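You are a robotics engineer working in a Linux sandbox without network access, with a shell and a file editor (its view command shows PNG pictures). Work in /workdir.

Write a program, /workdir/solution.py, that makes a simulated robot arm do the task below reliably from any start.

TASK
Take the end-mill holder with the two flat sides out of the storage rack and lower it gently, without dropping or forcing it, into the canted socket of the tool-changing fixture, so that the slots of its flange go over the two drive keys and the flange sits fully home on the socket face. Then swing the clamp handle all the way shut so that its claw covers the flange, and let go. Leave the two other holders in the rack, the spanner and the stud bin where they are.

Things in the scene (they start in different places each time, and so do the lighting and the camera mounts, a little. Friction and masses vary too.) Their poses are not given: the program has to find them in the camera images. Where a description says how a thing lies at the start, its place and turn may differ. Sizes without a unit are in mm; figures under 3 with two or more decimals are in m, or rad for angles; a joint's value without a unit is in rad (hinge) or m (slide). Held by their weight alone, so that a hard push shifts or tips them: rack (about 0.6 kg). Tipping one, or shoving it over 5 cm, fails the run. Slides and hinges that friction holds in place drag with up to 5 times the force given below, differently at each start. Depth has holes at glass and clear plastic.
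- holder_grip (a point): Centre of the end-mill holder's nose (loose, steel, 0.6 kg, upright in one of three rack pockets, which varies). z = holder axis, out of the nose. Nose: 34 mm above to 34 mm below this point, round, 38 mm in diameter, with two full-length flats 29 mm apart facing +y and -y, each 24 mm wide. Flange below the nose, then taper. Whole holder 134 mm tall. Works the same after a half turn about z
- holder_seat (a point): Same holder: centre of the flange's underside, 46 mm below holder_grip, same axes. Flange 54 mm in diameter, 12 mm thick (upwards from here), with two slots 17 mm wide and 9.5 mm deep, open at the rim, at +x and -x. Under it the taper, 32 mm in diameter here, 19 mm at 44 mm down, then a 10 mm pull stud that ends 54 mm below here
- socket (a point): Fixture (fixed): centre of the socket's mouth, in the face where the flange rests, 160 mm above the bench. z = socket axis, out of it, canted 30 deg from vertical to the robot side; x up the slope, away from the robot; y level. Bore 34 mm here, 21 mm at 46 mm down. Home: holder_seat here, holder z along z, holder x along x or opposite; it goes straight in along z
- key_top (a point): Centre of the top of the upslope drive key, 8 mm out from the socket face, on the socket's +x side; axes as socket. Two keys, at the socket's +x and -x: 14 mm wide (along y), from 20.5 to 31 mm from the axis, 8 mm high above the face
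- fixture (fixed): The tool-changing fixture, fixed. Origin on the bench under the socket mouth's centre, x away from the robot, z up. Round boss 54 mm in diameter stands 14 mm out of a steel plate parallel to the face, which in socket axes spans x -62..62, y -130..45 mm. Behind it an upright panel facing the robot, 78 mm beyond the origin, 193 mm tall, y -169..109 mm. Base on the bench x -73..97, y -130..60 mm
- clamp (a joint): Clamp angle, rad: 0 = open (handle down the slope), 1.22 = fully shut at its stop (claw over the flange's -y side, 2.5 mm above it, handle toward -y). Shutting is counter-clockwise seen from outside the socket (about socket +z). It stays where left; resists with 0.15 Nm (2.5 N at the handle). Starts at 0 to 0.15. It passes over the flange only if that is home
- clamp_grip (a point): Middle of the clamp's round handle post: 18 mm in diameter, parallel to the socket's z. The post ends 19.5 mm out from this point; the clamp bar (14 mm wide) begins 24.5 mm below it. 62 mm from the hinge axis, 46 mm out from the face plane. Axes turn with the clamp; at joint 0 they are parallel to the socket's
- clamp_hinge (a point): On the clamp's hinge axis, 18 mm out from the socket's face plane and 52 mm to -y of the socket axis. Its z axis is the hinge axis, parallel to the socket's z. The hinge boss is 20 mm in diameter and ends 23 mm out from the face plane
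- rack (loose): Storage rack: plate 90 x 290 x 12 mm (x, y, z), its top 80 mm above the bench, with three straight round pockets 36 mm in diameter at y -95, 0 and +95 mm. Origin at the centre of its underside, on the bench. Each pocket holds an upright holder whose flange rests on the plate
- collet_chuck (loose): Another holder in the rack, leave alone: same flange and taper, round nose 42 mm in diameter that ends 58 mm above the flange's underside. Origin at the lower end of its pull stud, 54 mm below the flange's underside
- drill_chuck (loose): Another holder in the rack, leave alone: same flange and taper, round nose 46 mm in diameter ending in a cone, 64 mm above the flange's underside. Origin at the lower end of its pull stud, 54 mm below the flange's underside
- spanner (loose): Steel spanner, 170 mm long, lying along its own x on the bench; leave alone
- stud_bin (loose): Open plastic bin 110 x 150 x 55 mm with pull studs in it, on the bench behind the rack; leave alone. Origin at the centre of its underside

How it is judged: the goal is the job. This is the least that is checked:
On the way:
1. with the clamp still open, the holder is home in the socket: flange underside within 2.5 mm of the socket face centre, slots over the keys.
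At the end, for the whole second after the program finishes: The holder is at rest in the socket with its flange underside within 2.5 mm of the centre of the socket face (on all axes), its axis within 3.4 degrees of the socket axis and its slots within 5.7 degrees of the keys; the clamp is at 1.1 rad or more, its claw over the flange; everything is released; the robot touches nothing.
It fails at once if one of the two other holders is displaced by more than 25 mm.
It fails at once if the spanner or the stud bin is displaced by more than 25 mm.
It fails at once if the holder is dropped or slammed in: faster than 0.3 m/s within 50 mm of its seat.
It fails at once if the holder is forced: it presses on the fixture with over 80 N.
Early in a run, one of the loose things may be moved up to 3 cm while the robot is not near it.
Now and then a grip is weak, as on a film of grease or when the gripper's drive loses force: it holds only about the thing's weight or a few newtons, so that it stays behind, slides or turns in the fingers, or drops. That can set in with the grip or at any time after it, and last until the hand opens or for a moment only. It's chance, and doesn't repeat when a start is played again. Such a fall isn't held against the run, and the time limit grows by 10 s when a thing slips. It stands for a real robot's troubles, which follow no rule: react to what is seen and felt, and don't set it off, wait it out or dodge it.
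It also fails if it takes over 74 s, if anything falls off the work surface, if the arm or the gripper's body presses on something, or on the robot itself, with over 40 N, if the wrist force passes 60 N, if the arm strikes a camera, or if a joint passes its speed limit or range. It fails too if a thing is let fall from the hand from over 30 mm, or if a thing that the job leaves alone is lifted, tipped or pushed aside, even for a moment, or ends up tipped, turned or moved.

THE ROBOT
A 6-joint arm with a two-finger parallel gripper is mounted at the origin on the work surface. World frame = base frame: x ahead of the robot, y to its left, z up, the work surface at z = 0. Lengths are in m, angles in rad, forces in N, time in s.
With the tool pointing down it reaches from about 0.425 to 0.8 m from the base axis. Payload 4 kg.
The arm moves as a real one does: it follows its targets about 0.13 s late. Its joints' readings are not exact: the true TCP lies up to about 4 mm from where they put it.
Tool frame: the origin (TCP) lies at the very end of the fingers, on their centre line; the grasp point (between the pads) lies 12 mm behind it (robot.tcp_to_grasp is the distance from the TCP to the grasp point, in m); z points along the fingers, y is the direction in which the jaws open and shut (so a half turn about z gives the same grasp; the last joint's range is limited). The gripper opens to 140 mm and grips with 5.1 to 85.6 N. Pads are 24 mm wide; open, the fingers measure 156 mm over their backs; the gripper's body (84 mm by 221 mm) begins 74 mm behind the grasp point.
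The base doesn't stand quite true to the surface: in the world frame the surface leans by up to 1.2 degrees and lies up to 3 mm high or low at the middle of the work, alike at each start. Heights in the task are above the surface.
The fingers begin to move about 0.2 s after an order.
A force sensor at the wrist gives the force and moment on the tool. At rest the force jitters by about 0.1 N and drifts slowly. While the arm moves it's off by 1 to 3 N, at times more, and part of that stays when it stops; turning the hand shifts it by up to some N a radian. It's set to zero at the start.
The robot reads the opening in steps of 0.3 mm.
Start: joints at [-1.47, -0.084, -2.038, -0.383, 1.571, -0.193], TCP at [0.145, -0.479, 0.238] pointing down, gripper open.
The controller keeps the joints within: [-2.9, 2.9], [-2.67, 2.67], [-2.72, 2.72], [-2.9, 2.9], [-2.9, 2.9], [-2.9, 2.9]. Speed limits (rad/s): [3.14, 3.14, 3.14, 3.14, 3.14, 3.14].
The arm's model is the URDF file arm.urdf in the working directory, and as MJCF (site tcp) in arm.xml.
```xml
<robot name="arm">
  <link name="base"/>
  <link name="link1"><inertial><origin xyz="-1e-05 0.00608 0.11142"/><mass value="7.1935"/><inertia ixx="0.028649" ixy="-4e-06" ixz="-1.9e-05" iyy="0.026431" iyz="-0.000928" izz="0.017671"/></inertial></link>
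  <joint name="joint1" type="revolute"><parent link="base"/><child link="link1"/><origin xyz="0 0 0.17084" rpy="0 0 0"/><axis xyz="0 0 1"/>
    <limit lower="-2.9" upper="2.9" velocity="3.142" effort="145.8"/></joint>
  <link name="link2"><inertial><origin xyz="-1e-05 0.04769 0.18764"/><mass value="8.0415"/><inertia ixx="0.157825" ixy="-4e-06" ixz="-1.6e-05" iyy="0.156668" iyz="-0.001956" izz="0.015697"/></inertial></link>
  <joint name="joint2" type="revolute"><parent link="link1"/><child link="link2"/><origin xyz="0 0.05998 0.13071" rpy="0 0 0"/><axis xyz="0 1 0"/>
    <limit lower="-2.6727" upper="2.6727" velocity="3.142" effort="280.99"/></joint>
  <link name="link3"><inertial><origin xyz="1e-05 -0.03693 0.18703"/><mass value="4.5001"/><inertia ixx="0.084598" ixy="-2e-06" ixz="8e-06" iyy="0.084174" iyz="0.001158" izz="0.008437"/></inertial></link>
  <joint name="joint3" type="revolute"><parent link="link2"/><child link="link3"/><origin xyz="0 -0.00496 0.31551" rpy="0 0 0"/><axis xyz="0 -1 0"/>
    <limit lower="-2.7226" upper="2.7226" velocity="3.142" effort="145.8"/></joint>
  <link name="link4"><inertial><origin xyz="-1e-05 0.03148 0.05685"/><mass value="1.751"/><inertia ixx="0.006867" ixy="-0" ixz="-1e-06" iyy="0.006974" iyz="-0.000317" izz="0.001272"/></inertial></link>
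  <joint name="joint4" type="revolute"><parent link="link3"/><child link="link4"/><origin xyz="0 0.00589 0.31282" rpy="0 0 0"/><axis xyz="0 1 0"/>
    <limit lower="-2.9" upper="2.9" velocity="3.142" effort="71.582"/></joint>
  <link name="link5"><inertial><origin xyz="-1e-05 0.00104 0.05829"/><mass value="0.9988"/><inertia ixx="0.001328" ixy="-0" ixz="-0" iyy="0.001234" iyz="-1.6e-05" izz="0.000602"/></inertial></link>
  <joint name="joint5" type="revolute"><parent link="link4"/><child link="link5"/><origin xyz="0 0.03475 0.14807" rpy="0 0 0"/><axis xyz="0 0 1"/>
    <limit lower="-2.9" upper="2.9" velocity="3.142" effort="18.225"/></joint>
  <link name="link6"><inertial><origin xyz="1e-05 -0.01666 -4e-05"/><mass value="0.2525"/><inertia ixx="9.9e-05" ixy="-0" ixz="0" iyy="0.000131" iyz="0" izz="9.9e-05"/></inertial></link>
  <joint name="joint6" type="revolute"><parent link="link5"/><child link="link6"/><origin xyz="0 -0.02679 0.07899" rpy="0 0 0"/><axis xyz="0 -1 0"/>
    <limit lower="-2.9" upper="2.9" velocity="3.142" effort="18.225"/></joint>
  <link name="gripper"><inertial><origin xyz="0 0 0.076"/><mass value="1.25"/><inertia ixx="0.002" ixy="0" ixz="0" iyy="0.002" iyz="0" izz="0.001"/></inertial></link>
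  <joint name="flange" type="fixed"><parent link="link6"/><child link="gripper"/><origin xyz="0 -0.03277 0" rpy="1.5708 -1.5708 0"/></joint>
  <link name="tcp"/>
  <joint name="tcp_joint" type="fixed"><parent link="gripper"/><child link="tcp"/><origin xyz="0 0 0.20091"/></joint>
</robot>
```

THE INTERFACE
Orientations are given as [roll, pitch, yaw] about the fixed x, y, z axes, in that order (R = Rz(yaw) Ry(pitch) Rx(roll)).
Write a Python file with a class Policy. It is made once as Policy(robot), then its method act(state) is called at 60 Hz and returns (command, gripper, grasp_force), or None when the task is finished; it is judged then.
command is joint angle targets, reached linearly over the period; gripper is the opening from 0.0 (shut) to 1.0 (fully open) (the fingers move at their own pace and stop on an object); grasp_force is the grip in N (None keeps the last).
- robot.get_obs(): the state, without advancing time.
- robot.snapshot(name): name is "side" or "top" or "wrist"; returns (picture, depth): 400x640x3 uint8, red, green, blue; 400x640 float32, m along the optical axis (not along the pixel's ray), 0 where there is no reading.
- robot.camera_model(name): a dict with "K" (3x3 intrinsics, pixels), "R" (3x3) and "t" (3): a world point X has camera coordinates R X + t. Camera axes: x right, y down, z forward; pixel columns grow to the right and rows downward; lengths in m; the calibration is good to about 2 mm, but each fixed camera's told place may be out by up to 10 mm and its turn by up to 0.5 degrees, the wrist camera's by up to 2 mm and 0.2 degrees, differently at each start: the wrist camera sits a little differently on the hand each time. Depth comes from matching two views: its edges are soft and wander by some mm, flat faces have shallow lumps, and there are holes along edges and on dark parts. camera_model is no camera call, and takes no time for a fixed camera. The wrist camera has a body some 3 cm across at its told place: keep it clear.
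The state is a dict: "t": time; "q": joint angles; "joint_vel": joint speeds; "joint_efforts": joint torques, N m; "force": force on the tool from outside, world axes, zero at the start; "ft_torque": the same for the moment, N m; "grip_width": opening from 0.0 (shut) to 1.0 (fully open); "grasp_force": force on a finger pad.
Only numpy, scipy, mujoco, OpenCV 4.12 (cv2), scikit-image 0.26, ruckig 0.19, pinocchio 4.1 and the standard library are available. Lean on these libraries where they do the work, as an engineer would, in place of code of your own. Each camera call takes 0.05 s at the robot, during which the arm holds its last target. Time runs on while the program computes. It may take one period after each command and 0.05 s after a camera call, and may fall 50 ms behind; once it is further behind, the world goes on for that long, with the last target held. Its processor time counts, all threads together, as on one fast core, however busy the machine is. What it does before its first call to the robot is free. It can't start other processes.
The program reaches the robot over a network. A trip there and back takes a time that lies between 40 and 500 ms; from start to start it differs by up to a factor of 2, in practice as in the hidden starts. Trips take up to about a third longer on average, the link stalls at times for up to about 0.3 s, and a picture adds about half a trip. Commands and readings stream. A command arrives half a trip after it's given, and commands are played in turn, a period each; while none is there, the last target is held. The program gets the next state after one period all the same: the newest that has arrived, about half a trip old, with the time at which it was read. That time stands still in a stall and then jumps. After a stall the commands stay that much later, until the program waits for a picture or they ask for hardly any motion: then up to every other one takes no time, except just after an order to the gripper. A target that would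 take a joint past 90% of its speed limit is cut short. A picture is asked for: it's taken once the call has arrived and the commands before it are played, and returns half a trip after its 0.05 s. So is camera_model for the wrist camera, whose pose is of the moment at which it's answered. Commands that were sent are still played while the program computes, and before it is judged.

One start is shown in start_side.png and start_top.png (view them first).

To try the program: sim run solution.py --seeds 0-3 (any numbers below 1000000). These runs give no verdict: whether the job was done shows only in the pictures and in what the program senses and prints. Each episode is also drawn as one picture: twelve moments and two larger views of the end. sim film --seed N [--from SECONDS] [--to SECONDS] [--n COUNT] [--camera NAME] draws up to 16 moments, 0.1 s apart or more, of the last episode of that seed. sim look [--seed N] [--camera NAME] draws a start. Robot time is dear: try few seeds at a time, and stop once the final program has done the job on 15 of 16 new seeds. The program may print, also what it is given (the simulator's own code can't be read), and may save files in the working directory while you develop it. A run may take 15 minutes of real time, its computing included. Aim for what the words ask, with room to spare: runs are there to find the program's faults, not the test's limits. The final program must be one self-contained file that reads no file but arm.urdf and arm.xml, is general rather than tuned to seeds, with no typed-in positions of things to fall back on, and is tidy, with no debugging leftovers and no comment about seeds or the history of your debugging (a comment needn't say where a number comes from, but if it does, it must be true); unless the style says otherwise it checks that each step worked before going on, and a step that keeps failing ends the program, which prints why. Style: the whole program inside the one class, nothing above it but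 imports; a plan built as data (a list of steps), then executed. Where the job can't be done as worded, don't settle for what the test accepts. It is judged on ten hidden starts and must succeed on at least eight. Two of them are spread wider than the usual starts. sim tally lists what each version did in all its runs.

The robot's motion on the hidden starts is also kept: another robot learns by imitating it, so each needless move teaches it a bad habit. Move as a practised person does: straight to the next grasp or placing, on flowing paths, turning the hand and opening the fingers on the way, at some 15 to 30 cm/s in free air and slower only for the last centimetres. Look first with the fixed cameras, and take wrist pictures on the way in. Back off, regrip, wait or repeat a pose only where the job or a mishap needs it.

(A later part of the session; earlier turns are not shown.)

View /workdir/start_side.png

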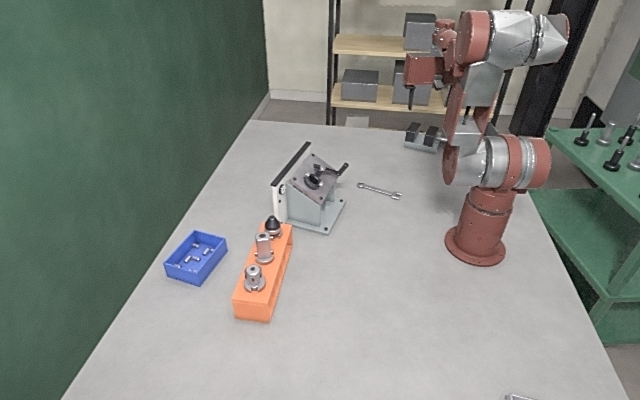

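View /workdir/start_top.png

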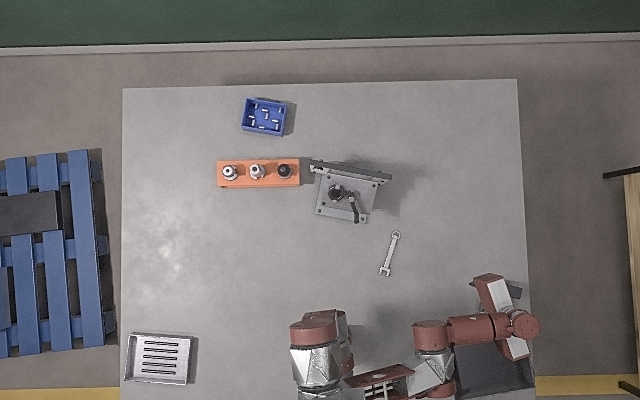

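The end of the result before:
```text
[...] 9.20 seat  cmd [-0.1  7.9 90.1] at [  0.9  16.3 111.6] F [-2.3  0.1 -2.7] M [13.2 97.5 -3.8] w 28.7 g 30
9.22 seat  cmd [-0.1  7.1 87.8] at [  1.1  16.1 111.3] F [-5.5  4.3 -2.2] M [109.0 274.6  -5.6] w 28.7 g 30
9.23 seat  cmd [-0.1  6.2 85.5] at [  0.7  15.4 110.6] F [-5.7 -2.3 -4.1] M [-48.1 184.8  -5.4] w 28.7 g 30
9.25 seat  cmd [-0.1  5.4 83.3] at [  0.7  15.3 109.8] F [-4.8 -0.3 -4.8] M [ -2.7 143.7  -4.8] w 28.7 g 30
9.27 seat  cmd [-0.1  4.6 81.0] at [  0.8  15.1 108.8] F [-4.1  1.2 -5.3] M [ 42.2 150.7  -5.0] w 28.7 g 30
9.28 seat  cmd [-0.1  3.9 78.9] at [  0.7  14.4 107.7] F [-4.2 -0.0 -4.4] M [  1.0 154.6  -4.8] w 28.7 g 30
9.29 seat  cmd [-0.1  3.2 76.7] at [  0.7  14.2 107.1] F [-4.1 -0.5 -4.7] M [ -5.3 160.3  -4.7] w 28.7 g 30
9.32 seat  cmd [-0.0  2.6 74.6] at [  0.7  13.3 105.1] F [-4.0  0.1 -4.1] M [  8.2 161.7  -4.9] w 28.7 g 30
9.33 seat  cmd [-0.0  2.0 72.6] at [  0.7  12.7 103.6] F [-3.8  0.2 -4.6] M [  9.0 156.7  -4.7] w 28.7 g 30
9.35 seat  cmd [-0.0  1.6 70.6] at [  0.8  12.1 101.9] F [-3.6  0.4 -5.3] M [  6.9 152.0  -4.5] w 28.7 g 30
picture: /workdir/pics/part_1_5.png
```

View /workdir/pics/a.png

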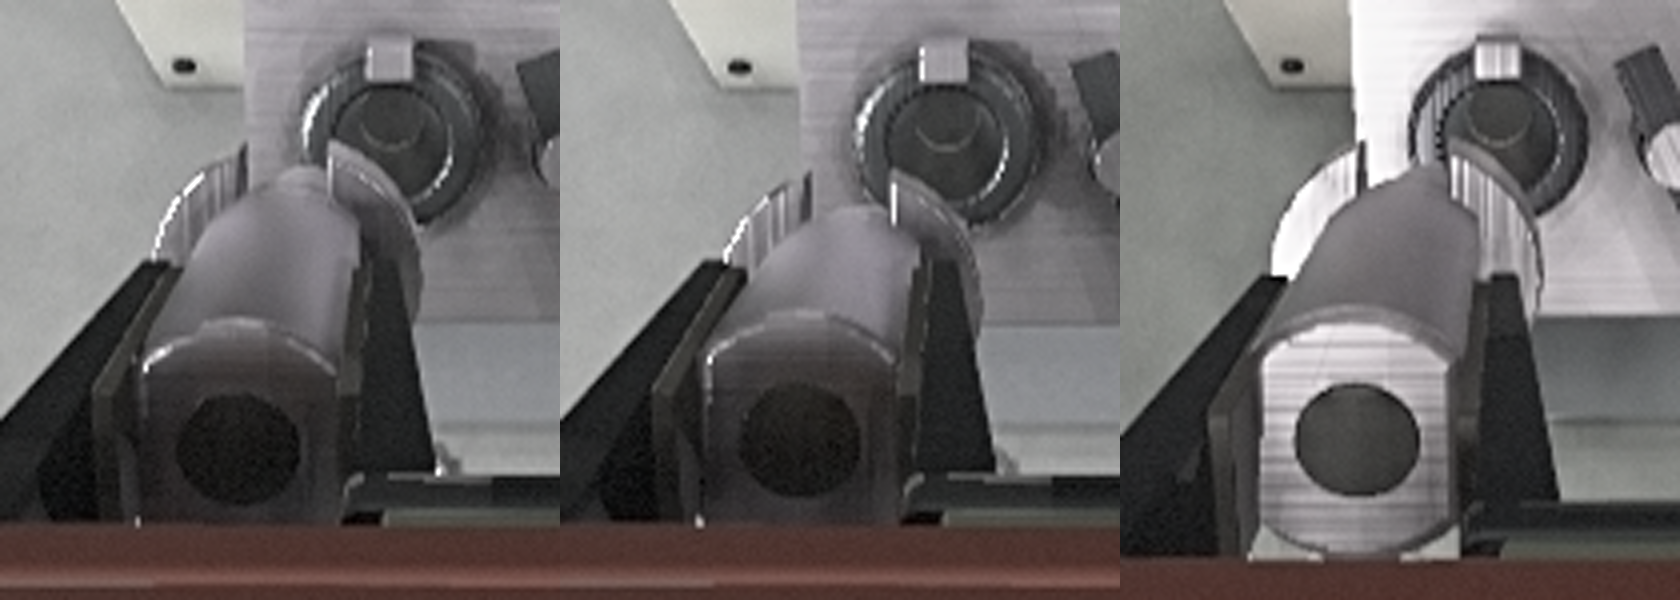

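```bash
cd /workdir; cat > inj_end.py <<'E'
_Q=Policy
class Policy(_Q):
    def leave_holder(s):
        L=[x for x in s.log if x[0].startswith('seat')][:60]
        print('My range',np.ptp([x[1]['ft_torque']@s.socket[:3,1] for x in L]))
        s.MAX_TRIES=1; raise s.Failed('end'); yield
E
sh go.sh 5-6 inj_end.py | grep -v drawn
```

```text
seed 5: ran (12.8 s, 0.23 s of it while the program computed)
  peaks (forces smoothed over 0.04 s; joint_speed as a share of its limit): {'wrist_N': 11.57, 'joint_speed': 0.37}
  printed:
    0.00 survey
    0.37 find holder
         standing [ -2.4  -6.2   2.9  -0.3   0.3 -19.9]
    3.82 grasp holder
         width 28.7
    5.63 carry holder
    7.87 aim holder
         in hand moved [-0.8 -1.8 -0.6 -0.   0.2  0. ]
         socket moved [-0.2 -0.5  4.1  0.   0.2 -0.4]
         clamp 0.002
    8.38 seat holder
    11.39 leave holder
    My range 0.2534071162063358
    leave holder: end
    Stopped: 'leave holder' failed 1 times.
    tag 117946 socket [ 672.8 -169.   154.1] pitch 0.0 0.0
seed 6: ran (12.86 s, 0.17 s of it while the program computed)
  peaks (forces smoothed over 0.04 s; joint_speed as a share of its limit): {'wrist_N': 8.87, 'joint_speed': 0.31}
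  printed:
    0.00 survey
    0.38 find holder
         standing [ 1.4  5.1  2.1  0.5  0.4 20.8]
    4.23 grasp holder
         width 28.7
    6.03 carry holder
    8.31 aim holder
         in hand moved [ 0.6 -1.7 -0.1 -0.   0.3 -0. ]
         socket moved [ 0.1  3.4 -2.5  0.9  0.3 -0. ]
         clamp 0.091
    8.78 seat holder
    11.45 leave holder
    My range 0.1363906331992406
    leave holder: end
    Stopped: 'leave holder' failed 1 times.
    tag 0e1c80 socket [ 675.5 -157.9  153.3] pitch 0.0 0.0
2 run
```

```bash
cd /workdir; cat > solution.py <<'E'
from collections import deque
from itertools import product

import cv2
import mujoco
import numpy as np
from scipy.optimize import least_squares
from scipy.signal import fftconvolve
from scipy.spatial import cKDTree
from scipy.spatial.transform import Rotation, Slerp


class Policy:
    """Moves the end-mill holder from the rack into the canted socket and shuts the clamp.

    Poses are 4x4 matrices in the world frame, in m and rad. A holder's pose is that of its seat.
    A path is a list of legs, each (pose, speed). Steps are generators that yield once a period.
    """

    class Failed(Exception):
        """A step's check did not pass; kind picks the step that the plan goes on from."""

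        def __init__(self, reason, kind="failed"):
            super().__init__(reason)
            self.kind = kind

    RATE = 60
    MAX_TRIES = 4

    # Robot
    FULL_OPENING = 0.140
    JOINT_LIMITS = np.array([2.9, 2.67, 2.72, 2.9, 2.9, 2.9])
    JOINT_MARGIN = 0.08
    JOINT_SPEED = 2.2
    FAST, BRISK, SLOW = 0.28, 0.17, 0.09
    TURN_SPEED = 1.1

    # Holder. The grip on its flats is light enough that it slides rather than being forced.
    FLATS = 0.029
    NOSE_TOP = 0.080
    GRIP_HEIGHTS = (0.048, 0.054, 0.060, 0.066)
    HOLDER_OPENING = 0.052
    HOLDER_FORCE = 25.0
    FALLEN_FORCE = 50.0

    # Rack and fixture
    RACK_TOP = 0.080
    POCKETS = (-0.095, 0.0, 0.095)
    SOCKET_HEIGHT = 0.160
    CANT = np.radians(30)
    PANEL_TOP = 0.193

    # Clamp, in socket axes
    HINGE = np.array([0.0, -0.052, 0.0])
    HANDLE_RADIUS = 0.062
    CLAMP_OPEN, CLAMP_SHUT = 0.075, 1.22
    POST_TOP = 0.0655
    POST_GRIP_HEIGHT = 0.053
    POST_FORCE = 15.0

    def __init__(self, robot):
        self.model = mujoco.MjModel.from_xml_path("arm.xml")
        self.data = mujoco.MjData(self.model)
        self.robot = robot
        self.state = robot.get_obs()
        self.recent = deque([self.state], maxlen=3)
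        self.q = self.state["q"].copy()
        self.opening = self.FULL_OPENING
        self.grip_force = self.HOLDER_FORCE
        self.searches = 0
        self.program = self.execute(self.build_plan())

    def act(self, state):
        self.state = state
        self.recent.append(state)
        try:
            next(self.program)
        except StopIteration:
            return None
        return self.q.copy(), self.opening / self.FULL_OPENING, self.grip_force

    # ---------------------------------------------------------------- plan

    def build_plan(self):
        """The steps. Each maps its outcomes and failures to the step that follows; "ok" is the next one."""
        return [
            dict(name="survey", do=self.survey, failed="survey"),
            dict(name="find holder", do=self.find_holder, failed="search"),
            dict(name="grasp holder", do=self.grasp_holder, failed="find holder"),
            dict(name="carry holder", do=self.carry_holder, failed="find holder", lost="search"),
            dict(name="aim holder", do=self.aim_holder, failed="aim holder", lost="search"),
            dict(name="seat holder", do=self.seat_holder, failed="aim holder", lost="leave holder"),
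            dict(name="leave holder", do=self.leave_holder, failed="leave holder", proud="find holder", lost="search"),
            dict(name="shut clamp", do=self.shut_clamp, failed="leave holder", ok="done"),
            # Only after a mishap:
            dict(name="search", do=self.search, failed="search",
                 in_rack="find holder", in_socket="leave holder", fallen="pick up holder"),
            dict(name="pick up holder", do=self.pick_up_holder, failed="search"),
            dict(name="rerack holder", do=self.rerack_holder, failed="search", ok="find holder"),
        ]

    def execute(self, plan):
        names = [step["name"] for step in plan] + ["done"]
        failures = dict.fromkeys(names, 0)
        name = names[0]
        while name != "done":
            step = plan[names.index(name)]
            try:
                outcome = yield from step["do"]()
                name = step.get(outcome or "ok", names[names.index(name) + 1])
            except self.Failed as failure:
                print(f"{name}: {failure}")
                failures[name] += 1
                if failures[name] >= self.MAX_TRIES:
                    print(f"Stopped: the step '{name}' failed {self.MAX_TRIES} times.")
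                    return
                name = step.get(failure.kind, step["failed"])
        print("Done: the holder is home and the clamp is shut.")

    # ---------------------------------------------------------------- steps

    def survey(self):
        """Find the bench, the rack, the tallest holder and the fixture with the top camera."""
        yield
        camera = self.robot.camera_model("wrist")
        self.intrinsics = camera["K"]
        self.camera_mount = self.inv(self.tool()) @ self.camera_pose(camera)
        camera = self.robot.camera_model("top")
        points = self.level(self.cloud(self.robot.snapshot("top")[1], camera["K"], self.camera_pose(camera)))
        rack = self.match_outline(points, self.rack_outline, range(-90, 90, 6), 0.006, 0.17, "rack")
        fixture = self.match_outline(points, self.fixture_outline, range(-72, 73, 6), 0.006, 0.21, "fixture")
        pockets = [rack @ self.pose((0, y, self.RACK_TOP)) for y in self.POCKETS]
        pockets.sort(key=lambda p: -np.percentile(points[np.hypot(*(points[:, :2] - p[:2, 3]).T) < 0.02, 2], 80))
        self.pockets = [self.facing_out(self.bench @ pocket) for pocket in pockets]
        self.holder = self.pockets[0]
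        self.socket = self.bench @ fixture @ self.pose((0, 0, self.SOCKET_HEIGHT), y=-self.CANT)
        self.pitch = self.least_pitch(lambda pitch: [
            self.socket @ self.pose((-0.01, 0, z)) @ self.hand_on_holder(pitch) for z in (0, 0.06, 0.11)])

    def find_holder(self):
        """Go over the standing holder and locate it with the wrist camera."""
        self.opening = self.HOLDER_OPENING
        yield from self.move(self.swing_to(self.view_of(self.holder)))
        self.scene = yield from self.look()
        self.holder = self.locate_standing_holder(self.scene, self.holder)
        if not self.in_socket():
            self.pockets[0] = self.facing_out(self.holder)

    def grasp_holder(self):
        """Come down over the nose and grip its flats, as low as the things around allow."""
        obstacles = self.obstacles(self.scene)
        hands = [self.hand_on_holder(self.pitch, height) for height in self.GRIP_HEIGHTS]
        hand = next((h for h in hands if not self.collides(self.ik(self.holder @ h, self.q), obstacles)), hands[-1])
        above = self.holder @ self.pose((0, 0, 0.060)) @ hand
        blocked = yield from self.move([(above, self.BRISK), (self.holder @ hand, 0.13)], self.pushed(10.0))
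        if not blocked:
            yield from self.close(self.HOLDER_FORCE)
        if abs(self.width() - self.FLATS) > 0.002:
            reason = f"the fingers stopped {self.width() * 1000:.1f} mm apart, not on the flats"
            yield from self.release(self.HOLDER_OPENING)
            yield from self.move([(above, self.BRISK)])
            raise self.Failed(reason)
        self.in_hand = self.inv(hand)

    def carry_holder(self):
        """Draw the holder out and carry it over the other holders and the panel to above the socket."""
        legs = [(self.holder @ self.pose((0, 0, 0.02)), self.SLOW)]
        if self.in_socket():
            legs += [(self.holder @ self.pose((0, 0, 0.09)), self.BRISK)]
        else:
            lifted, hover = self.holder @ self.pose((0, 0, 0.125)), self.socket @ self.pose((0, 0.02, 0.115))
            over = self.blend(lifted, hover, 0.25)
            over[2, 3] = self.socket[2, 3] + 0.125
            legs += [(lifted, self.FAST), (over, self.FAST), (hover, self.FAST)]

        def over_pocket():
            return np.hypot(*self.local((self.tool() @ self.in_hand)[:3, 3], self.holder)[:2]) < 0.01

        def trouble():
            return self.hand_empty() or (self.state["grasp_force"] < 0.75 * self.grip_force and over_pocket())

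        if not (yield from self.move(self.held(legs), trouble)):
            return
        if self.hand_empty():
            raise self.Failed("the holder slipped out of the fingers", "failed" if over_pocket() else "lost")
        yield from self.set_down(self.holder)
        raise self.Failed("the grip went weak, so the holder was put back")

    def aim_holder(self):
        """Locate the socket and the held holder in one picture, so that the camera's error drops out."""
        points = yield from self.look()
        if self.hand_empty():
            raise self.Failed("the holder slipped out of the fingers", "lost")
        self.socket = self.locate_socket(points)
        self.in_hand = self.locate_held_holder(points)

    def seat_holder(self):
        """Lower the holder along the socket's axis until its flange rests on the face."""
        tare = self.force()
        legs, limit = self.entry_path()
        legs += self.held([(self.socket @ self.pose((0, 0, 0.012)), self.SLOW),
                           (self.socket @ self.pose((0, 0, 0.0015)), 0.03)])

        def height():
            return self.local((self.tool() @ self.in_hand)[:3, 3], self.socket)[2]

        def trouble():
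            jolt = np.linalg.norm(self.recent[-1]["ft_torque"] - self.recent[0]["ft_torque"])
            slipped = jolt > 0.7 and height() > 0.062
            return slipped or self.hand_empty() or (self.force() - tare) @ self.socket[:3, 2] > limit

        if not (yield from self.move(legs, trouble, braking=0)):
            yield from self.touch_down(tare, 0.0015)
        if self.hand_empty():
            raise self.Failed("the holder slipped out of the fingers", "lost")
        if height() > 0.012:
            reason = f"the holder slipped or was stopped {height() * 1000:.0f} mm short of home"
            yield from self.move([(self.raised(self.in_hand, 0.085), self.BRISK)], smoothing=0.15)
            raise self.Failed(reason)

    def leave_holder(self):
        """Let go, cross to above the clamp's handle and see from there that the holder is home."""
        yield from self.release(0.046)
        self.post_pitch = self.least_pitch(lambda pitch: [
            self.hand_on_post(angle, pitch, z) for angle in (0, 0.6, self.CLAMP_SHUT) for z in (0, 0.055)])
        view = self.hand_on_post(self.CLAMP_OPEN, self.post_pitch, 0.055)
        yield from self.move([(self.raised(np.eye(4), self.NOSE_TOP + 0.02), self.BRISK), (view, self.FAST)])
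        points = yield from self.look()
        self.socket = self.locate_socket(points)
        self.holder = self.locate_standing_holder(points, self.socket)
        height = self.local(self.holder[:3, 3], self.socket)[2]
        if height > 0.002 or self.gap(self.holder, self.socket)[1] > 0.15:
            raise self.Failed(f"the holder is not home: its flange is {height * 1000:.1f} mm off the face", "proud")
        self.clamp = self.clamp_angle(points)

    def shut_clamp(self):
        """Take the handle, swing it to its stop, let go and see that it is shut."""
        legs = [(self.hand_on_post(self.clamp, self.post_pitch, z), self.BRISK) for z in (0.04, 0.0)]
        if not (yield from self.move(legs, self.pushed(10.0))):
            yield from self.close(self.POST_FORCE)
        if abs(self.width() - 0.018) < 0.004:
            yield from self.swing_handle()
        yield from self.release(0.040)
        yield from self.move([(self.raised(np.eye(4), self.POST_TOP + 0.03), self.BRISK)])
        self.clamp = self.clamp_angle((yield from self.look()))
        if self.clamp < self.CLAMP_SHUT - 0.06:
            raise self.Failed(f"the clamp stands at {self.clamp:.2f} rad, short of its stop")

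    def search(self):
        """Look down on the work, from a new place each time, for a holder that got away."""
        offsets = [(-0.03, 0.0), (-0.08, -0.22), (0.0, 0.22), (0.14, 0.0)]
        place = (self.pockets[0][:2, 3] + self.socket[:2, 3]) / 2 + offsets[self.searches % len(offsets)]
        place *= max(1.0, 0.45 / np.linalg.norm(place))
        view = self.facing_out(self.pose((*place, 0.32))) @ self.hand_at(0.0)
        up = self.fk(self.q)
        up[2, 3] = max(up[2, 3], 0.26)
        self.opening = 0.09
        self.searches += 1
        yield from self.move([(up, self.BRISK)] + self.swing_to(view, up))
        self.scene = yield from self.look()
        for pocket in [*self.pockets, self.socket]:
            try:
                self.holder = self.locate_standing_holder(self.scene, pocket)
                outcome = "in_socket" if self.in_socket() else "in_rack"
                break
            except self.Failed:
                continue
        else:
            self.holder, outcome = self.locate_lying_holder(self.scene), "fallen"
        self.searches = 0
        return outcome

    def pick_up_holder(self):
        """Grip the lying holder's nose with the hand leaning over its end, so that it can be stood up."""
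        grasp, approach, _ = self.plan_pick_up()
        yield from self.move(approach)
        points = yield from self.look()
        self.scene = np.vstack([self.scene[self.holder_distance(self.local(self.scene, self.holder)) > 0.008], points])
        self.holder = self.locate_lying_holder(points)
        grasp, approach, self.stand = self.plan_pick_up()
        if not (yield from self.move(approach + [(grasp, self.SLOW)], self.pushed(8.0))):
            yield from self.close(self.FALLEN_FORCE)
        if not self.FLATS - 0.002 < self.width() < 0.041:
            yield from self.release(self.HOLDER_OPENING)
            raise self.Failed("the fingers missed the lying holder")
        self.in_hand = self.inv(grasp) @ self.rolled_level(self.holder)

    def rerack_holder(self):
        """Stand the picked-up holder in its pocket, from where it can be taken by its flats."""
        if (yield from self.move(self.rerack_path(self.fk(self.q), self.stand @ self.inv(self.in_hand)), self.hand_empty)):
            raise self.Failed("the holder slipped out of the fingers")
        self.in_hand = self.locate_held_holder((yield from self.look()))
        yield from self.set_down(self.stand)
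        self.holder = self.pockets[0]

    # ---------------------------------------------------------------- parts of steps

    def in_socket(self):
        return self.gap(self.holder, self.socket)[0] < 0.05

    def entry_path(self):
        """Legs that bring the taper's tip into the mouth, and the push that means that it is stuck.

        A holder that has swung in the fingers goes in tip first as it hangs, and the bore swings it back.
        """
        holder = self.fk(self.q) @ self.in_hand
        aligned = self.held([(self.socket @ self.pose((0, 0, z)), 0.15) for z in (0.072, 0.0)])
        if holder[:3, 2] @ self.socket[:3, 2] > np.cos(0.2) and all(self.reachable(p, 0.01) for p, _ in aligned):
            return aligned[:1], 5.0
        pads = self.local(np.array([0, 0, -self.robot.tcp_to_grasp]), self.in_hand)
        swing = np.arctan2(*(holder[:3, 2] @ self.socket[:3, :3])[[0, 2]])
        hanging = self.socket @ self.pose(y=swing)
        legs = self.held([(hanging @ self.pose((0, 0, 0.075)), 0.15), (hanging @ self.pose((0, 0, 0.040)), 0.06)])
        self.in_hand = self.in_hand @ self.pose(pads) @ self.pose(y=-swing) @ self.pose(-pads)
        return legs + self.held([(self.socket @ self.pose((0, 0, 0.036)), 0.06)]), 15.0

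    def touch_down(self, tare, height):
        """Creep down the socket's axis, giving way sideways, until the holder bears on the face."""
        offset = np.array([0.0, 0.0, height])
        while offset[2] > -0.006 and not self.hand_empty():
            force = (self.force() - tare) @ self.socket[:3, :3]
            if force[2] > 4.0:
                return
            offset += np.r_[np.clip(force[:2] * 4e-4, -0.003, 0.003), -0.0035] / self.RATE
            self.q = self.ik(self.socket @ self.pose(offset) @ self.inv(self.in_hand), self.q)
            yield

    def set_down(self, place):
        """Lower the held holder into a pocket, let go and draw the hand off it."""
        height = self.local((self.fk(self.q) @ self.in_hand)[:3, 3], place)[2]
        legs = [(place @ self.pose((0, 0, min(height, z))), speed)
                for z, speed in ((0.075, self.BRISK), (0.015, 0.07), (0.003, 0.03))]
        yield from self.move(self.held(legs), self.pushed(14.0), braking=0)
        yield from self.release(self.HOLDER_OPENING)
        up = self.fk(self.q)
        up[:3, 3] += place[:3, 2] * 0.065
        yield from self.move([(up, self.BRISK)])

    def swing_handle(self):
        """Swing the held handle, slowing as it nears the stop, until the push rises above the drag."""
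        tare, angle, rate, lift = self.force(), self.clamp, 0.0, 0.0
        drag = deque(maxlen=25)
        while angle < self.CLAMP_SHUT + 0.3:
            pads = (self.tool() @ self.pose((0, 0, -self.robot.tcp_to_grasp)))[:3, 3]
            x, y, _ = self.local(pads, self.socket) - self.HINGE
            to_go = -np.arctan2(x, -y)
            force = (self.force() - tare) @ self.socket[:3, :3]
            push = force[:2] @ (-np.cos(to_go), np.sin(to_go))
            drag.append(push)
            stopped = to_go < 0.12 and push > np.median(drag) + 3.0
            if stopped or to_go < -0.08 or np.linalg.norm(force) > 38:
                break
            rate = min(rate + 4.0 / self.RATE, np.clip(1.7 * to_go, 0.12, 1.2))
            angle += rate / self.RATE
            lift += force[2] * 1.5e-4 / self.RATE
            self.q = self.ik(self.hand_on_post(angle, self.post_pitch, lift), self.q)
            yield
        # Take the strain off the arm before the fingers open.
        self.opening = 0.040
        yield from self.move([(self.tool(), self.SLOW)], smoothing=0.1)

    # ---------------------------------------------------------------- grasps

    def hand_at(self, pitch):
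        """The hand pointing down a frame's z at its origin, leaning toward its x by pitch."""
        return self.pose(y=pitch) @ self.pose((0, 0, -self.robot.tcp_to_grasp), x=np.pi)

    def hand_on_holder(self, pitch, height=GRIP_HEIGHTS[0]):
        return self.pose((0, 0, height)) @ self.hand_at(pitch)

    def view_of(self, holder):
        return holder @ self.pose((0, 0, 0.105)) @ self.hand_on_holder(self.pitch)

    def hand_on_post(self, angle, pitch, above=0.0):
        """The hand on the handle post. It turns about half as far as the clamp, so a pad always pushes the post."""
        heading = angle - self.CLAMP_SHUT - np.pi / 2
        post = self.HINGE + [self.HANDLE_RADIUS * np.cos(heading), self.HANDLE_RADIUS * np.sin(heading),
                             self.POST_GRIP_HEIGHT + above]
        return self.socket @ self.pose(post, z=0.2 + 0.55 * angle) @ self.hand_at(pitch)

    def least_pitch(self, poses_for):
        """The least lean of the hand that keeps the elbow off its limit at all the poses."""
        for pitch in np.radians(range(0, 45, 5)):
            if all(self.reachable(pose, self.JOINT_MARGIN) for pose in poses_for(pitch)):
                return pitch
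        raise self.Failed("the fixture is out of reach")

    def facing_out(self, place):
        """An upright frame at a place, its x away from the base."""
        pose = self.bench @ self.pose(z=np.arctan2(place[1, 3], place[0, 3]))
        pose[:3, 3] = place[:3, 3]
        return pose

    def rolled_level(self, holder):
        """A lying holder's frame, rolled about its axis until y is level and x points up."""
        return holder @ self.pose(z=np.arctan2(holder[2, 1], holder[2, 0]))

    def rerack_path(self, grasp, stand):
        """The hand's legs from the grasp on the lying holder to just over its pocket."""
        lifted, high, over, ready = grasp.copy(), self.blend(grasp, stand, 0.3), stand.copy(), stand.copy()
        lifted[2, 3] += 0.12
        high[:3, 3] = *grasp[:2, 3], 0.28
        over[2, 3] = 0.30
        ready[2, 3] += 0.09
        return [(lifted, self.BRISK), (high, self.FAST), (over, self.FAST), (ready, self.BRISK)]

    def plan_pick_up(self):
        """A free grasp on the lying holder, the legs to above it, and a pose in the pocket that it allows."""
        obstacles, lying, start = self.obstacles(self.scene), self.rolled_level(self.holder), self.fk(self.q)
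        for self.opening, pitch, height, flip in product(
                (0.058, 0.046), np.radians([60, 70, 50, 80, 90, 100]), (0.048, 0.064, 0.034), (0, np.pi)):
            hand = self.pose((0.003, 0, 0)) @ self.hand_on_holder(pitch, height) @ self.pose(z=flip)
            grasp = lying @ hand
            above = grasp @ self.pose((0, 0, -0.08))
            high = above.copy()
            high[2, 3] = max(above[2, 3], min(start[2, 3], 0.26))
            approach = [(high, self.FAST), (above, self.FAST)]
            if self.collides(self.ik(grasp, self.seed_for(grasp)), obstacles):
                continue
            q = self.rehearse(self.q, approach + [(grasp, self.SLOW)], obstacles)
            if q is None:
                continue
            stands = [self.pockets[0] @ self.pose(z=turn) for turn in np.radians(range(0, 360, 15))]
            for stand in sorted(stands, key=lambda stand: self.gap(stand, lying)[1]):
                down = stand @ hand
                if not self.reachable(down, self.JOINT_MARGIN) or self.collides(self.ik(down, self.seed_for(down)), obstacles):
                    continue
                legs = self.rerack_path(grasp, down)
                legs += [(down, self.SLOW), legs[-1], (self.view_of(self.pockets[0]), self.FAST)]
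                if self.rehearse(q, legs, obstacles) is not None:
                    return grasp, approach, stand
        raise self.Failed("there is no free grasp on the lying holder")

    # ---------------------------------------------------------------- collisions

    def obstacles(self, points):
        """One point for each well filled 6 mm cell that is neither bench nor holder."""
        points = points[(self.local(points, self.bench)[:, 2] > 0.006)
                        & (self.holder_distance(self.local(points, self.holder)) > 0.006)]
        cells = np.floor(points / 0.006).astype(int) @ [1 << 20, 1 << 10, 1]
        _, first, cell_of, counts = np.unique(cells, return_index=True, return_inverse=True, return_counts=True)
        centres = np.column_stack([np.bincount(cell_of, axis, len(first)) for axis in points.T]) / counts[:, None]
        return centres[counts >= 5]

    def collides(self, q, obstacles):
        """Whether the fingers, their slides, the gripper's body, the camera or the wrist meet anything."""
        hand, half = self.fk(q), self.opening / 2
        boxes = np.array([((0, half + 0.005, -0.031), (0.012, 0.006, 0.031)),
                          ((0, -half - 0.005, -0.031), (0.012, 0.006, 0.031)),
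                          ((0, 0, -0.074), (0.020, half + 0.05, 0.014)),
                          ((0, 0, -0.142), (0.046, 0.115, 0.061)),
                          (self.camera_mount[:3, 3], (0.03, 0.03, 0.03))])
        links = self.data.xpos[4:8].copy()
        inside = np.all(abs(self.local(obstacles, hand)[:, None] - boxes[:, 0]) < boxes[:, 1], axis=2)
        on_bench = self.inv(self.bench) @ hand
        lowest = np.min(boxes[:, 0] @ on_bench[2, :3] - boxes[:, 1] @ abs(on_bench[2, :3])) + on_bench[2, 3]
        near_links = np.linalg.norm(obstacles[:, None] - links, axis=2) < 0.065
        return inside.sum() + near_links.sum() > 2 or lowest < 0.002 or links[:, 2].min() < 0.08

    def rehearse(self, q, legs, obstacles):
        """The joint angles at the end of a path, or None if it leaves the arm's range or meets something."""
        start = self.fk(q)
        for goal, _ in legs:
            distance, angle = self.gap(start, goal)
            for share in np.linspace(0, 1, int(max(distance / 0.04, angle / 0.25)) + 2)[1:]:
                pose, before = self.blend(start, goal, share), q
                q = self.ik(pose, q)
                if np.abs(q - before).max() > 0.6 or not self.solves(q, pose, self.JOINT_MARGIN) or self.collides(q, obstacles):
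                    return None
            start = goal
        return q

    # ---------------------------------------------------------------- motion

    def held(self, legs):
        """Turn a path of the held holder into a path of the hand."""
        return [(pose @ self.inv(self.in_hand), speed) for pose, speed in legs]

    def raised(self, point_on_hand, height):
        """The hand drawn out along the socket's axis until a point on it is at least a height off the face."""
        hand = self.fk(self.q)
        hand[:3, 3] += self.socket[:3, 2] * max(0.0, height - self.local((hand @ point_on_hand)[:3, 3], self.socket)[2])
        return hand

    def swing_to(self, goal, start=None):
        """Legs that arc round the base to a pose, rising a little over what lies between."""
        start = self.fk(self.q) if start is None else start
        ends = np.array([start[:3, 3], goal[:3, 3]])
        radius, bearing = np.hypot(ends[:, 0], ends[:, 1]), np.arctan2(ends[:, 1], ends[:, 0])
        rise = 0.04 * min(1.0, abs(bearing[1] - bearing[0]))
        legs = []
        for share in np.linspace(0, 1, 13)[1:]:
            r, b, z = (np.interp(share, [0, 1], v) for v in (radius, bearing, ends[:, 2]))
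            pose = self.blend(start, goal, share)
            pose[:3, 3] = r * np.cos(b), r * np.sin(b), z + rise * np.sin(np.pi * share)
            legs.append((pose, self.FAST))
        return legs

    def move(self, legs, trouble=None, smoothing=0.4, braking=6):
        """Follow straight legs with the corners and both ends rounded off over the smoothing time.

        As soon as trouble() is true it brakes, within the given number of periods, and returns True.
        """
        poses = np.array([self.fk(self.q)] + [pose for pose, _ in legs])
        times = [0.0]
        for start, (goal, speed) in zip(poses, legs):
            distance, angle = self.gap(start, goal)
            times.append(times[-1] + max(distance / speed, angle / self.TURN_SPEED, 1e-3))
        ticks = np.linspace(0, times[-1], int(times[-1] * self.RATE) + 2)
        places = np.column_stack([np.interp(ticks, times, poses[:, i, 3]) for i in range(3)])
        turns = Slerp(times, Rotation.from_matrix(poses[:, :3, :3]))(ticks).as_quat()
        turns[1:] *= np.cumprod(np.sign(np.sum(turns[1:] * turns[:-1], axis=1)))[:, None]
        window = np.hanning(int(smoothing * self.RATE) + 2)[1:-1, None]
        path = np.pad(np.hstack([places, turns]), ((len(window) - 1,) * 2, (0, 0)), mode="edge")
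        for point in fftconvolve(path, window / window.sum(), mode="valid", axes=0):
            pose = self.pose(point[:3])
            pose[:3, :3] = Rotation.from_quat(point[3:]).as_matrix()
            step = self.ik(pose, self.q) - self.q
            parts = 1 + int(np.abs(step).max() * self.RATE / self.JOINT_SPEED)
            for _ in range(parts):
                self.q = self.q + step / parts
                yield
            if trouble and trouble():
                for share in np.linspace(1, 0, braking + 2)[1:-1]:
                    self.q = self.q + share * step / parts
                    yield
                return True
        return False

    def close(self, force):
        """Shut the fingers until they stand still."""
        self.opening, self.grip_force = 0.0, force
        start, widths = self.width(), deque(maxlen=5)
        for _ in range(2 * self.RATE):
            yield
            if self.state["t"] > self.recent[-2]["t"]:
                widths.append(self.width())
            if len(widths) == 5 and widths[-1] < start - 0.002 and np.ptp(widths) < 0.0005:
                return

    def release(self, opening):
        """Open the fingers until they are off what they held."""
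        start, self.opening = self.width(), opening
        for _ in range(2 * self.RATE):
            if self.width() > min(max(start, 0.018) + 0.004, opening - 0.001):
                return
            yield
        raise self.Failed("the fingers do not open")

    # ---------------------------------------------------------------- senses

    def width(self):
        return self.state["grip_width"] * self.FULL_OPENING

    def hand_empty(self):
        return self.width() < self.FLATS - 0.005

    def force(self):
        return np.mean([state["force"] for state in self.recent], axis=0)

    def pushed(self, limit):
        """A test of whether the force on the hand has changed by more than a limit from now."""
        tare = self.force()
        return lambda: np.linalg.norm(self.force() - tare) > limit

    def tool(self):
        return self.fk(self.state["q"])

    # ---------------------------------------------------------------- kinematics

    def fk(self, q):
        self.data.qpos[:] = q
        mujoco.mj_kinematics(self.model, self.data)
        pose = np.eye(4)
        pose[:3, :3], pose[:3, 3] = self.data.site_xmat[0].reshape(3, 3), self.data.site_xpos[0]
        return pose

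    def ik(self, goal, q):
        q = q.copy()
        jacobian = np.zeros((6, 6))
        for _ in range(30):
            pose = self.fk(q)
            turn = Rotation.from_matrix(goal[:3, :3] @ pose[:3, :3].T).as_rotvec()
            error = np.r_[goal[:3, 3] - pose[:3, 3], turn]
            if np.abs(error).max() < 1e-5:
                break
            mujoco.mj_comPos(self.model, self.data)
            mujoco.mj_jacSite(self.model, self.data, jacobian[:3], jacobian[3:], 0)
            step = np.linalg.solve(jacobian.T @ jacobian + 1e-5 * np.eye(6), jacobian.T @ error)
            q += step * min(1.0, 0.4 / np.abs(step).max())
        return q

    @staticmethod
    def seed_for(pose):
        """Elbow up and hand down, facing a pose."""
        return np.array([np.arctan2(pose[1, 3], pose[0, 3]), 0.0, -2.0, -0.43, np.pi / 2, 0.0])

    def solves(self, q, pose, margin):
        return max(self.gap(self.fk(q), pose)) < 1e-3 and np.all(np.abs(q) < self.JOINT_LIMITS - margin)

    def reachable(self, pose, margin):
        return self.solves(self.ik(pose, self.seed_for(pose)), pose, margin)

    @staticmethod
    def pose(place=(0, 0, 0), x=0.0, y=0.0, z=0.0):
        """A pose from a place and a rotation vector."""
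        pose = np.eye(4)
        pose[:3, :3], pose[:3, 3] = cv2.Rodrigues(np.array([x, y, z], float))[0], place
        return pose

    @staticmethod
    def inv(pose):
        return np.linalg.inv(pose)

    @staticmethod
    def gap(a, b):
        """Distance and angle between two poses."""
        return np.linalg.norm(a[:3, 3] - b[:3, 3]), Rotation.from_matrix(a[:3, :3].T @ b[:3, :3]).magnitude()

    @staticmethod
    def blend(a, b, share):
        pose = a + (b - a) * share
        pose[:3, :3] = Slerp([0, 1], Rotation.from_matrix([a[:3, :3], b[:3, :3]]))(share).as_matrix()
        return pose

    @staticmethod
    def local(points, pose):
        return (points - pose[:3, 3]) @ pose[:3, :3]

    # ---------------------------------------------------------------- point clouds

    def camera_pose(self, camera):
        pose = self.pose(camera["t"])
        pose[:3, :3] = camera["R"]
        return self.inv(pose)

    @staticmethod
    def cloud(depth, intrinsics, camera_pose):
        v, u = np.nonzero(depth > 0)
        rays = np.column_stack([u, v, np.ones(len(u))]) @ np.linalg.inv(intrinsics).T
        return rays * depth[v, u, None] @ camera_pose[:3, :3].T + camera_pose[:3, 3]

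    def look(self):
        """Let the arm come to rest and return the wrist camera's points, without those on the hand."""
        for _ in range(self.RATE):
            yield
            if np.abs(self.state["joint_vel"]).max() < 0.04 and np.abs(self.state["q"] - self.q).max() < 0.01:
                break
        depth = self.robot.snapshot("wrist")[1]
        self.state = self.robot.get_obs()
        points = self.cloud(depth, self.intrinsics, self.camera_mount)
        x, y, z = points.T
        outside_pad = abs(y) - self.width() / 2
        fingers = (z < 0.004) & (abs(x) < 0.017) & (outside_pad > -0.003) & (outside_pad < 0.02)
        slides = (z < -0.06) & (x < 0.03) & (abs(y) < 0.14)
        return self.local(points[~fingers & ~slides & (z < 0.5)], self.inv(self.tool()))

    def within(self, points, pose, low, high):
        local = self.local(points, pose)
        return points[np.all((local > low) & (local < high), axis=1)]

    def level(self, points):
        """Fit the bench; returns the points on and over it, in the bench's frame."""
        points = self.within(points, np.eye(4), (0.1, -0.65, -0.04), (1.0, 0.65, 0.24))
        sample, plane = points[::7], np.zeros(3)
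        terms = np.column_stack([sample[:, :2], np.ones(len(sample))])
        for tolerance in (0.04, 0.02, 0.01, 0.006):
            flat = np.abs(terms @ plane - sample[:, 2]) < tolerance
            plane = np.linalg.lstsq(terms[flat], sample[flat, 2], rcond=None)[0]
        self.bench = self.pose((0, 0, plane[2]), x=plane[1], y=-plane[0])
        return self.local(points, self.bench)

    # ---------------------------------------------------------------- outlines seen from above

    def rack_outline(self, x, y):
        """Heights of the full rack, and the area over which they count."""
        height = np.where((abs(x) < 0.045) & (abs(y) < 0.145), self.RACK_TOP, 0.0)
        for pocket in self.POCKETS:
            height[np.hypot(x, y - pocket) < 0.02] = 0.14
        return height, (abs(x) < 0.055) & (abs(y) < 0.16)

    def fixture_outline(self, x, y):
        """Heights of the fixture's plate and panel, and the area over which they count."""
        plate = (x > -0.047) & (x < 0.07) & (y > -0.13) & (y < 0.045)
        height = np.where(plate, 0.144 + x * np.tan(self.CANT), 0.0)
        height[(abs(x - 0.083) < 0.011) & (y > -0.169) & (y < 0.109)] = self.PANEL_TOP
        return height, (x > -0.07) & (x < 0.11) & (y > -0.18) & (y < 0.12)

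    def lying_outline(self, x, y):
        """Heights of a holder lying on its flange and nose, nose toward x, and the area over which they count."""
        radius = np.select([x < -0.054, x < -0.044, x < 0, x < 0.012, x < self.NOSE_TOP],
                           [0, 0.005, 0.016 + 0.148 * x, 0.027, 0.018], 0)
        height = np.where(abs(y) < radius, 0.028 - 0.15 * x + np.sqrt(np.maximum(radius ** 2 - y ** 2, 0)), 0.0)
        return height, (abs(y) < radius + 0.009) & (x > -0.06) & (x < 0.088)

    def match_outline(self, points, outline, yaws, cell, reach, what):
        """The place and turn on the bench at which an outline best matches the points' height map."""
        half = int(reach / cell) + 1
        corner = points[:, :2].min(axis=0) - half * cell
        index = np.round((points[:, :2] - corner) / cell).astype(int)
        heights = np.zeros(index.max(axis=0) + half + 1, np.float32)
        np.maximum.at(heights, tuple(index.T), points[:, 2].astype(np.float32))
        heights = cv2.medianBlur(heights, 3)
        x, y = np.mgrid[-half:half + 1, -half:half + 1] * cell
        matches = []
        for yaw in np.radians(yaws):
            height, area = outline(np.cos(yaw) * x + np.sin(yaw) * y, np.cos(yaw) * y - np.sin(yaw) * x)
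            error = cv2.matchTemplate(heights, np.float32(height), cv2.TM_SQDIFF, mask=np.float32(area))
            best = np.unravel_index(error.argmin(), error.shape)
            matches.append((error[best] / np.sum(height ** 2), yaw, *(corner + (np.array(best) + half) * cell)))
        error, yaw, x, y = min(matches)
        if error > 0.35:
            raise self.Failed(f"the {what} is not to be seen")
        return self.pose((x, y, 0), z=yaw)

    # ---------------------------------------------------------------- shapes fitted to wrist pictures

    @staticmethod
    def solid(*distances):
        """Signed distance to the part of space in which all the given signed distances are negative."""
        distances = np.array(distances)
        return np.sqrt(np.sum(np.maximum(distances, 0) ** 2, axis=0)) + np.minimum(distances.max(axis=0), 0)

    def holder_distance(self, points):
        x, y, z = points.T
        r = np.hypot(x, y)
        nose = self.solid(np.maximum(r - 0.019, abs(y) - self.FLATS / 2), abs(z - 0.04) - 0.04)
        slots = np.maximum(abs(y) - 0.0085, 0.0175 - abs(x))
        flange = self.solid(np.maximum(r - 0.027, -slots), abs(z - 0.006) - 0.006)
        taper = self.solid(r - 0.016 - 0.148 * z, abs(z + 0.022) - 0.022)
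        stud = self.solid(r - 0.005, abs(z + 0.044) - 0.010)
        return np.min([nose, flange, taper, stud], axis=0)

    def fixture_distance(self, points):
        x, y, z = points.T
        r = np.hypot(x, y)
        plate = self.solid(abs(x) - 0.062, abs(y + 0.0425) - 0.0875, abs(z + 0.024) - 0.010)
        boss = self.solid(r - 0.027, abs(z + 0.025) - 0.025)
        keys = self.solid(abs(abs(x) - 0.02575) - 0.00525, abs(y) - 0.007, abs(z) - 0.008)
        bore = r - 0.017 - 0.141 * z
        return np.minimum(np.maximum(np.minimum(plate, boss), -bore), keys)

    def fit(self, points, distance, pose, freedom, scales):
        """Refine a pose so that the points lie on a shape; returns it and the number that do.

        freedom: how far the pose may be expected to shift and turn along each of its own axes.
        scales: the sizes of misfit beyond which points count less and less, one round for each.
        """
        points, freedom = self.local(points, pose), np.asarray(freedom, float)
        change = np.zeros(6)

        def misfit(points, change):
            return distance(self.local(points, self.pose(change[:3], *change[3:])))

        def residuals(change, points, scale):
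            error = misfit(points, change) / scale
            return np.r_[np.sign(error) * np.sqrt(np.log1p(error ** 2)), change / freedom]

        for scale in scales:
            near = points[np.abs(misfit(points, change)) < 4 * scale]
            near = near[::1 + len(near) // (5000 if scale == scales[-1] else 1200)]
            change = least_squares(residuals, change, args=(near, scale), x_scale=freedom,
                                   method="lm", ftol=1e-4, max_nfev=10).x
        return pose @ self.pose(change[:3], *change[3:]), np.sum(np.abs(misfit(points, change)) < 0.002)

    def locate_standing_holder(self, points, place):
        """The holder that stands at or near a place, starting from the top face of its nose."""
        near = self.local(self.within(points, place, (-0.065, -0.065, 0.066), (0.065, 0.065, 0.105)), place)
        stretched = near * (1, 1, 5)
        support = cKDTree(stretched).query_ball_point(stretched[::7], 0.016, return_length=True)
        if len(near) < 200 or support.max() < 150:
            raise self.Failed("the holder is not where it was expected", "lost")
        centre = near[::7][support.argmax()]
        top = near[(np.hypot(*(near - centre)[:, :2].T) < 0.028) & (abs(near[:, 2] - centre[2]) < 0.003)]
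        along_flats = np.linalg.eigh(np.cov(top[:, :2].T))[1][:, 1]
        yaw = (np.arctan2(along_flats[1], along_flats[0]) + np.pi / 2) % np.pi - np.pi / 2
        guess = place @ self.pose(top.mean(axis=0) - (0, 0, self.NOSE_TOP), z=yaw)
        near = self.within(points, guess, (-0.030, -0.030, 0.005), (0.030, 0.030, 0.09))
        pose, count = self.fit(near, self.holder_distance, guess, (0.01, 0.01, 0.01, 0.008, 0.008, 0.3), (0.002, 0.001))
        flange = self.within(near, pose, (-0.027, -0.027, 0.0095), (0.027, 0.027, 0.0145))
        if count < 0.7 * len(near) or len(flange) < 30:
            raise self.Failed("what stands there does not look like the end-mill holder", "lost")
        return pose

    def locate_lying_holder(self, points):
        """The holder lying on the bench: first its outline, then its shape at the best of four rolls."""
        low = self.level(points)
        place = self.bench @ self.match_outline(low[low[:, 2] < 0.062], self.lying_outline, range(0, 360, 12),
                                                0.004, 0.092, "holder")
        near = self.within(points, place, (-0.06, -0.034, 0.012), (0.09, 0.034, 0.062))
        guesses = [place @ self.pose((0, 0, 0.028), y=np.pi / 2 + 0.15) @ self.pose(z=roll)
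                   for roll in np.radians([0, 45, 90, 135])]
        pose, count = max((self.fit(near, self.holder_distance, guess, (0.01, 0.01, 0.01, 0.2, 0.2, 0.4),
                                    (0.004, 0.0015)) for guess in guesses), key=lambda result: result[1])
        if count < max(400, 0.6 * len(near)):
            raise self.Failed("what lies on the bench does not look like the holder")
        return pose

    def locate_held_holder(self, points):
        """The holder's pose in the tool frame, however it has slid or swung between the pads."""
        tool, pads = self.tool(), self.pose((0, 0, -self.robot.tcp_to_grasp))
        near = self.within(points, tool @ self.in_hand, (-0.07, -0.03, -0.035), (0.07, 0.03, 0.115))
        near = near[self.fixture_distance(self.local(near, self.socket)) > 0.015]
        sample = self.local(near[::1 + len(near) // 250], tool)
        guesses = [pads @ self.pose(y=swing) @ self.inv(pads) @ self.in_hand @ self.pose((0, 0, slide))
                   for swing in np.arange(-6, 7) * 0.1 for slide in np.arange(-7, 6) * 0.006]
        guess = min(guesses, key=lambda g: np.minimum(abs(self.holder_distance(self.local(sample, g))), 0.006).sum())
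        pose, count = self.fit(near, self.holder_distance, tool @ guess,
                               (0.01, 0.003, 0.02, 0.001, 0.2, 0.001), (0.003, 0.001))
        if count < max(500, 0.6 * len(near)):
            raise self.Failed("the holder cannot be made out between the fingers")
        return self.inv(tool) @ pose

    def locate_socket(self, points):
        """The socket: first the plate's plane, then a search for the place in it, then the whole shape."""
        middle = self.within(points, self.socket, (-0.04, -0.11, -0.045), (0.04, 0.025, 0.015))
        if len(middle) < 1000:
            raise self.Failed("the fixture's plate is not to be seen")
        level = self.socket @ self.pose((0, 0, np.median(self.local(middle, self.socket)[:, 2]) + 0.014))
        level, _ = self.fit(middle[::4], lambda p: p[:, 2] + 0.014, level, (1e-4, 1e-4, 0.02, 0.1, 0.1, 1e-3), (0.003,))
        near = self.within(points, level, (-0.10, -0.17, -0.018), (0.10, 0.085, 0.011))
        sample = self.local(near[::1 + len(near) // 700], level)
        shifts = np.mgrid[-8:9, -8:9, 0:1].reshape(3, -1).T * 0.004
        misfit = self.fixture_distance((sample - shifts[:, None]).reshape(-1, 3)).reshape(len(shifts), -1)
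        guess = level @ self.pose(shifts[np.minimum(abs(misfit), 0.004).sum(axis=1).argmin()])
        near = self.within(points, guess, (-0.07, -0.14, -0.02), (0.068, 0.055, 0.011))
        pose, count = self.fit(near, self.fixture_distance, guess, (0.01, 0.01, 0.01, 0.05, 0.05, 0.1), (0.003, 0.001))
        if count < 0.8 * len(near):
            raise self.Failed("the picture does not match the fixture")
        return pose

    def clamp_angle(self, points):
        """The clamp's angle, from where the end of its handle post is."""
        x, y, z = (self.local(points, self.socket) - self.HINGE).T
        post = (abs(z - self.POST_TOP) < 0.004) & (abs(np.hypot(x, y) - self.HANDLE_RADIUS) < 0.014) & (y < 0)
        if post.sum() < 40:
            raise self.Failed("the clamp's handle is not to be seen")
        return np.median(np.arctan2(x[post], -y[post])) + self.CLAMP_SHUT
E
python - <<'E'
s=open('devtail.py').read()
s=s.replace("s.cur); yield from f()","s.cur); return (yield from f())")
s=s.replace("w=yield from _P.close(s,f); print('     width %.1f'%(w*1000)); return w","yield from _P.close(s,f); print('     width %.1f'%(s.width()*1000))")
s=s.replace("    def close(","""    def locate_lying_holder(s,p):
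        b=_P.locate_lying_holder(s,p);print('     lying',b[:3,3]*1000,'axis',b[:3,2]*100,'y',b[:3,1]*100);return b
    def close(""",1)
s=s.replace("        pickle.dump","""        import itertools
        print('Fmax',[(k[:5],round(max(np.linalg.norm(x[1]['force']) for x in g))) for k,g in itertools.groupby(s.log,lambda x:x[0])])
        pickle.dump""")
open('devtail.py','w').write(s)
E
sh go.sh 7-10 | grep -v drawn
```

```text
seed 7: ran (20.72 s, 0.39 s of it while the program computed)
  peaks (forces smoothed over 0.04 s; joint_speed as a share of its limit): {'wrist_N': 23.39, 'joint_speed': 0.35}
  printed:
    0.00 survey
    0.00 find holder
         standing [ -3.9   7.5   3.    0.2   0.5 -43.2]
    4.29 grasp holder
         width 28.7
    6.38 carry holder
    9.12 aim holder
         socket moved [-3.3  3.2  2.5  1.2  0.5  0.9]
         in hand moved [-1.4 -0.8 -1.1 -0.   0.3  0. ]
    9.47 seat holder
    12.32 leave holder
         socket moved [ 0.  -0.8  0.  -0.  -0.   0.8]
         standing [-1.2  1.1  0.   0.  -0.1  2. ]
         clamp 0.020
    14.65 shut clamp
         width 17.7
         clamp 1.246
    Done: the holder is home and the clamp is shut.
    tag b09faf socket [ 579.8 -212.9  152.5] pitch 0.0 0.0
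    Fmax [('surve', 0), ('find ', 3), ('grasp', 4), ('carry', 9), ('aim h', 7), ('seat ', 7), ('leave', 25), ('shut ', 24)]
seed 8: ran (21.36 s, 0.45 s of it while the program computed)
  peaks (forces smoothed over 0.04 s; joint_speed as a share of its limit): {'wrist_N': 31.7, 'joint_speed': 0.35}
  printed:
    0.00 survey
    0.00 find holder
         standing [ -4.2   6.2  -3.1  -0.3   0.2 -55.9]
    4.56 grasp holder
         width 28.7
    6.87 carry holder
    9.55 aim holder
         socket moved [-2.5  7.8 -4.1  0.7  0.2  0.4]
         in hand moved [-1.3 -0.4 -0.9  0.   0.4 -0. ]
    9.93 seat holder
    12.71 leave holder
         socket moved [-0.  -1.2  0.   0.1 -0.   0.7]
         standing [-1.   0.6  0.1  0.1 -0.1  0.1]
         clamp 0.044
    14.97 shut clamp
         width 17.7
         clamp 1.258
    Done: the holder is home and the clamp is shut.
    tag 001f9c socket [ 638.4 -231.9  151.9] pitch 0.0 0.0
    Fmax [('surve', 0), ('find ', 5), ('grasp', 5), ('carry', 10), ('aim h', 6), ('seat ', 7), ('leave', 20), ('shut ', 31)]
seed 9: ran (19.43 s, 0.45 s of it while the program computed)
  peaks (forces smoothed over 0.04 s; joint_speed as a share of its limit): {'wrist_N': 38.55, 'joint_speed': 0.5}
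  printed:
    0.00 survey
    0.00 find holder
         standing [ -8.2  -1.4  -1.7  -0.2   0.4 -48.8]
    3.89 grasp holder
         width 28.7
    6.12 carry holder
    8.14 aim holder
         socket moved [-13.   -2.3   4.4   1.3   0.1   1.5]
         in hand moved [-1.7 -2.  -0.9  0.   0.   0. ]
    8.65 seat holder
    11.32 leave holder
         socket moved [ 0.5 -0.6  0.3  0.1  0.   0.4]
         standing [-1.5  0.5 -0.  -0.1 -0.   0.3]
         clamp 0.007
    13.31 shut clamp
         width 17.7
         clamp 1.265
    Done: the holder is home and the clamp is shut.
    tag 2a86d4 socket [ 572.2 -158.7  154.2] pitch 0.0 0.0
    Fmax [('surve', 0), ('find ', 3), ('grasp', 5), ('carry', 9), ('aim h', 7), ('seat ', 7), ('leave', 15), ('shut ', 40)]
seed 10: ran (19.75 s, 0.52 s of it while the program computed)
  peaks (forces smoothed over 0.04 s; joint_speed as a share of its limit): {'wrist_N': 28.28, 'joint_speed': 0.41}
  printed:
    0.00 survey
    0.00 find holder
         standing [ -4.2  -2.5  -1.5  -0.1   0.3 -41. ]
    3.79 grasp holder
         width 28.7
    5.89 carry holder
    8.06 aim holder
         socket moved [-3.3 -2.2  1.8  1.   0.   1.8]
         in hand moved [-0.   0.2 -0.  -0.   0.   0. ]
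    8.58 seat holder
    11.17 leave holder
         socket moved [-0.9 -0.3 -0.2  0.1 -0.   0.4]
         standing [-0.9  0.6  0.2  0.  -0.2  0.2]
         clamp 0.100
    13.14 shut clamp
         width 17.7
         clamp 1.254
    Done: the holder is home and the clamp is shut.
    tag a71031 socket [ 544.7 -223.2  149.6] pitch 0.0 0.0
    Fmax [('surve', 0), ('find ', 4), ('grasp', 4), ('carry', 9), ('aim h', 6), ('seat ', 6), ('leave', 17), ('shut ', 28)]
4 run
```

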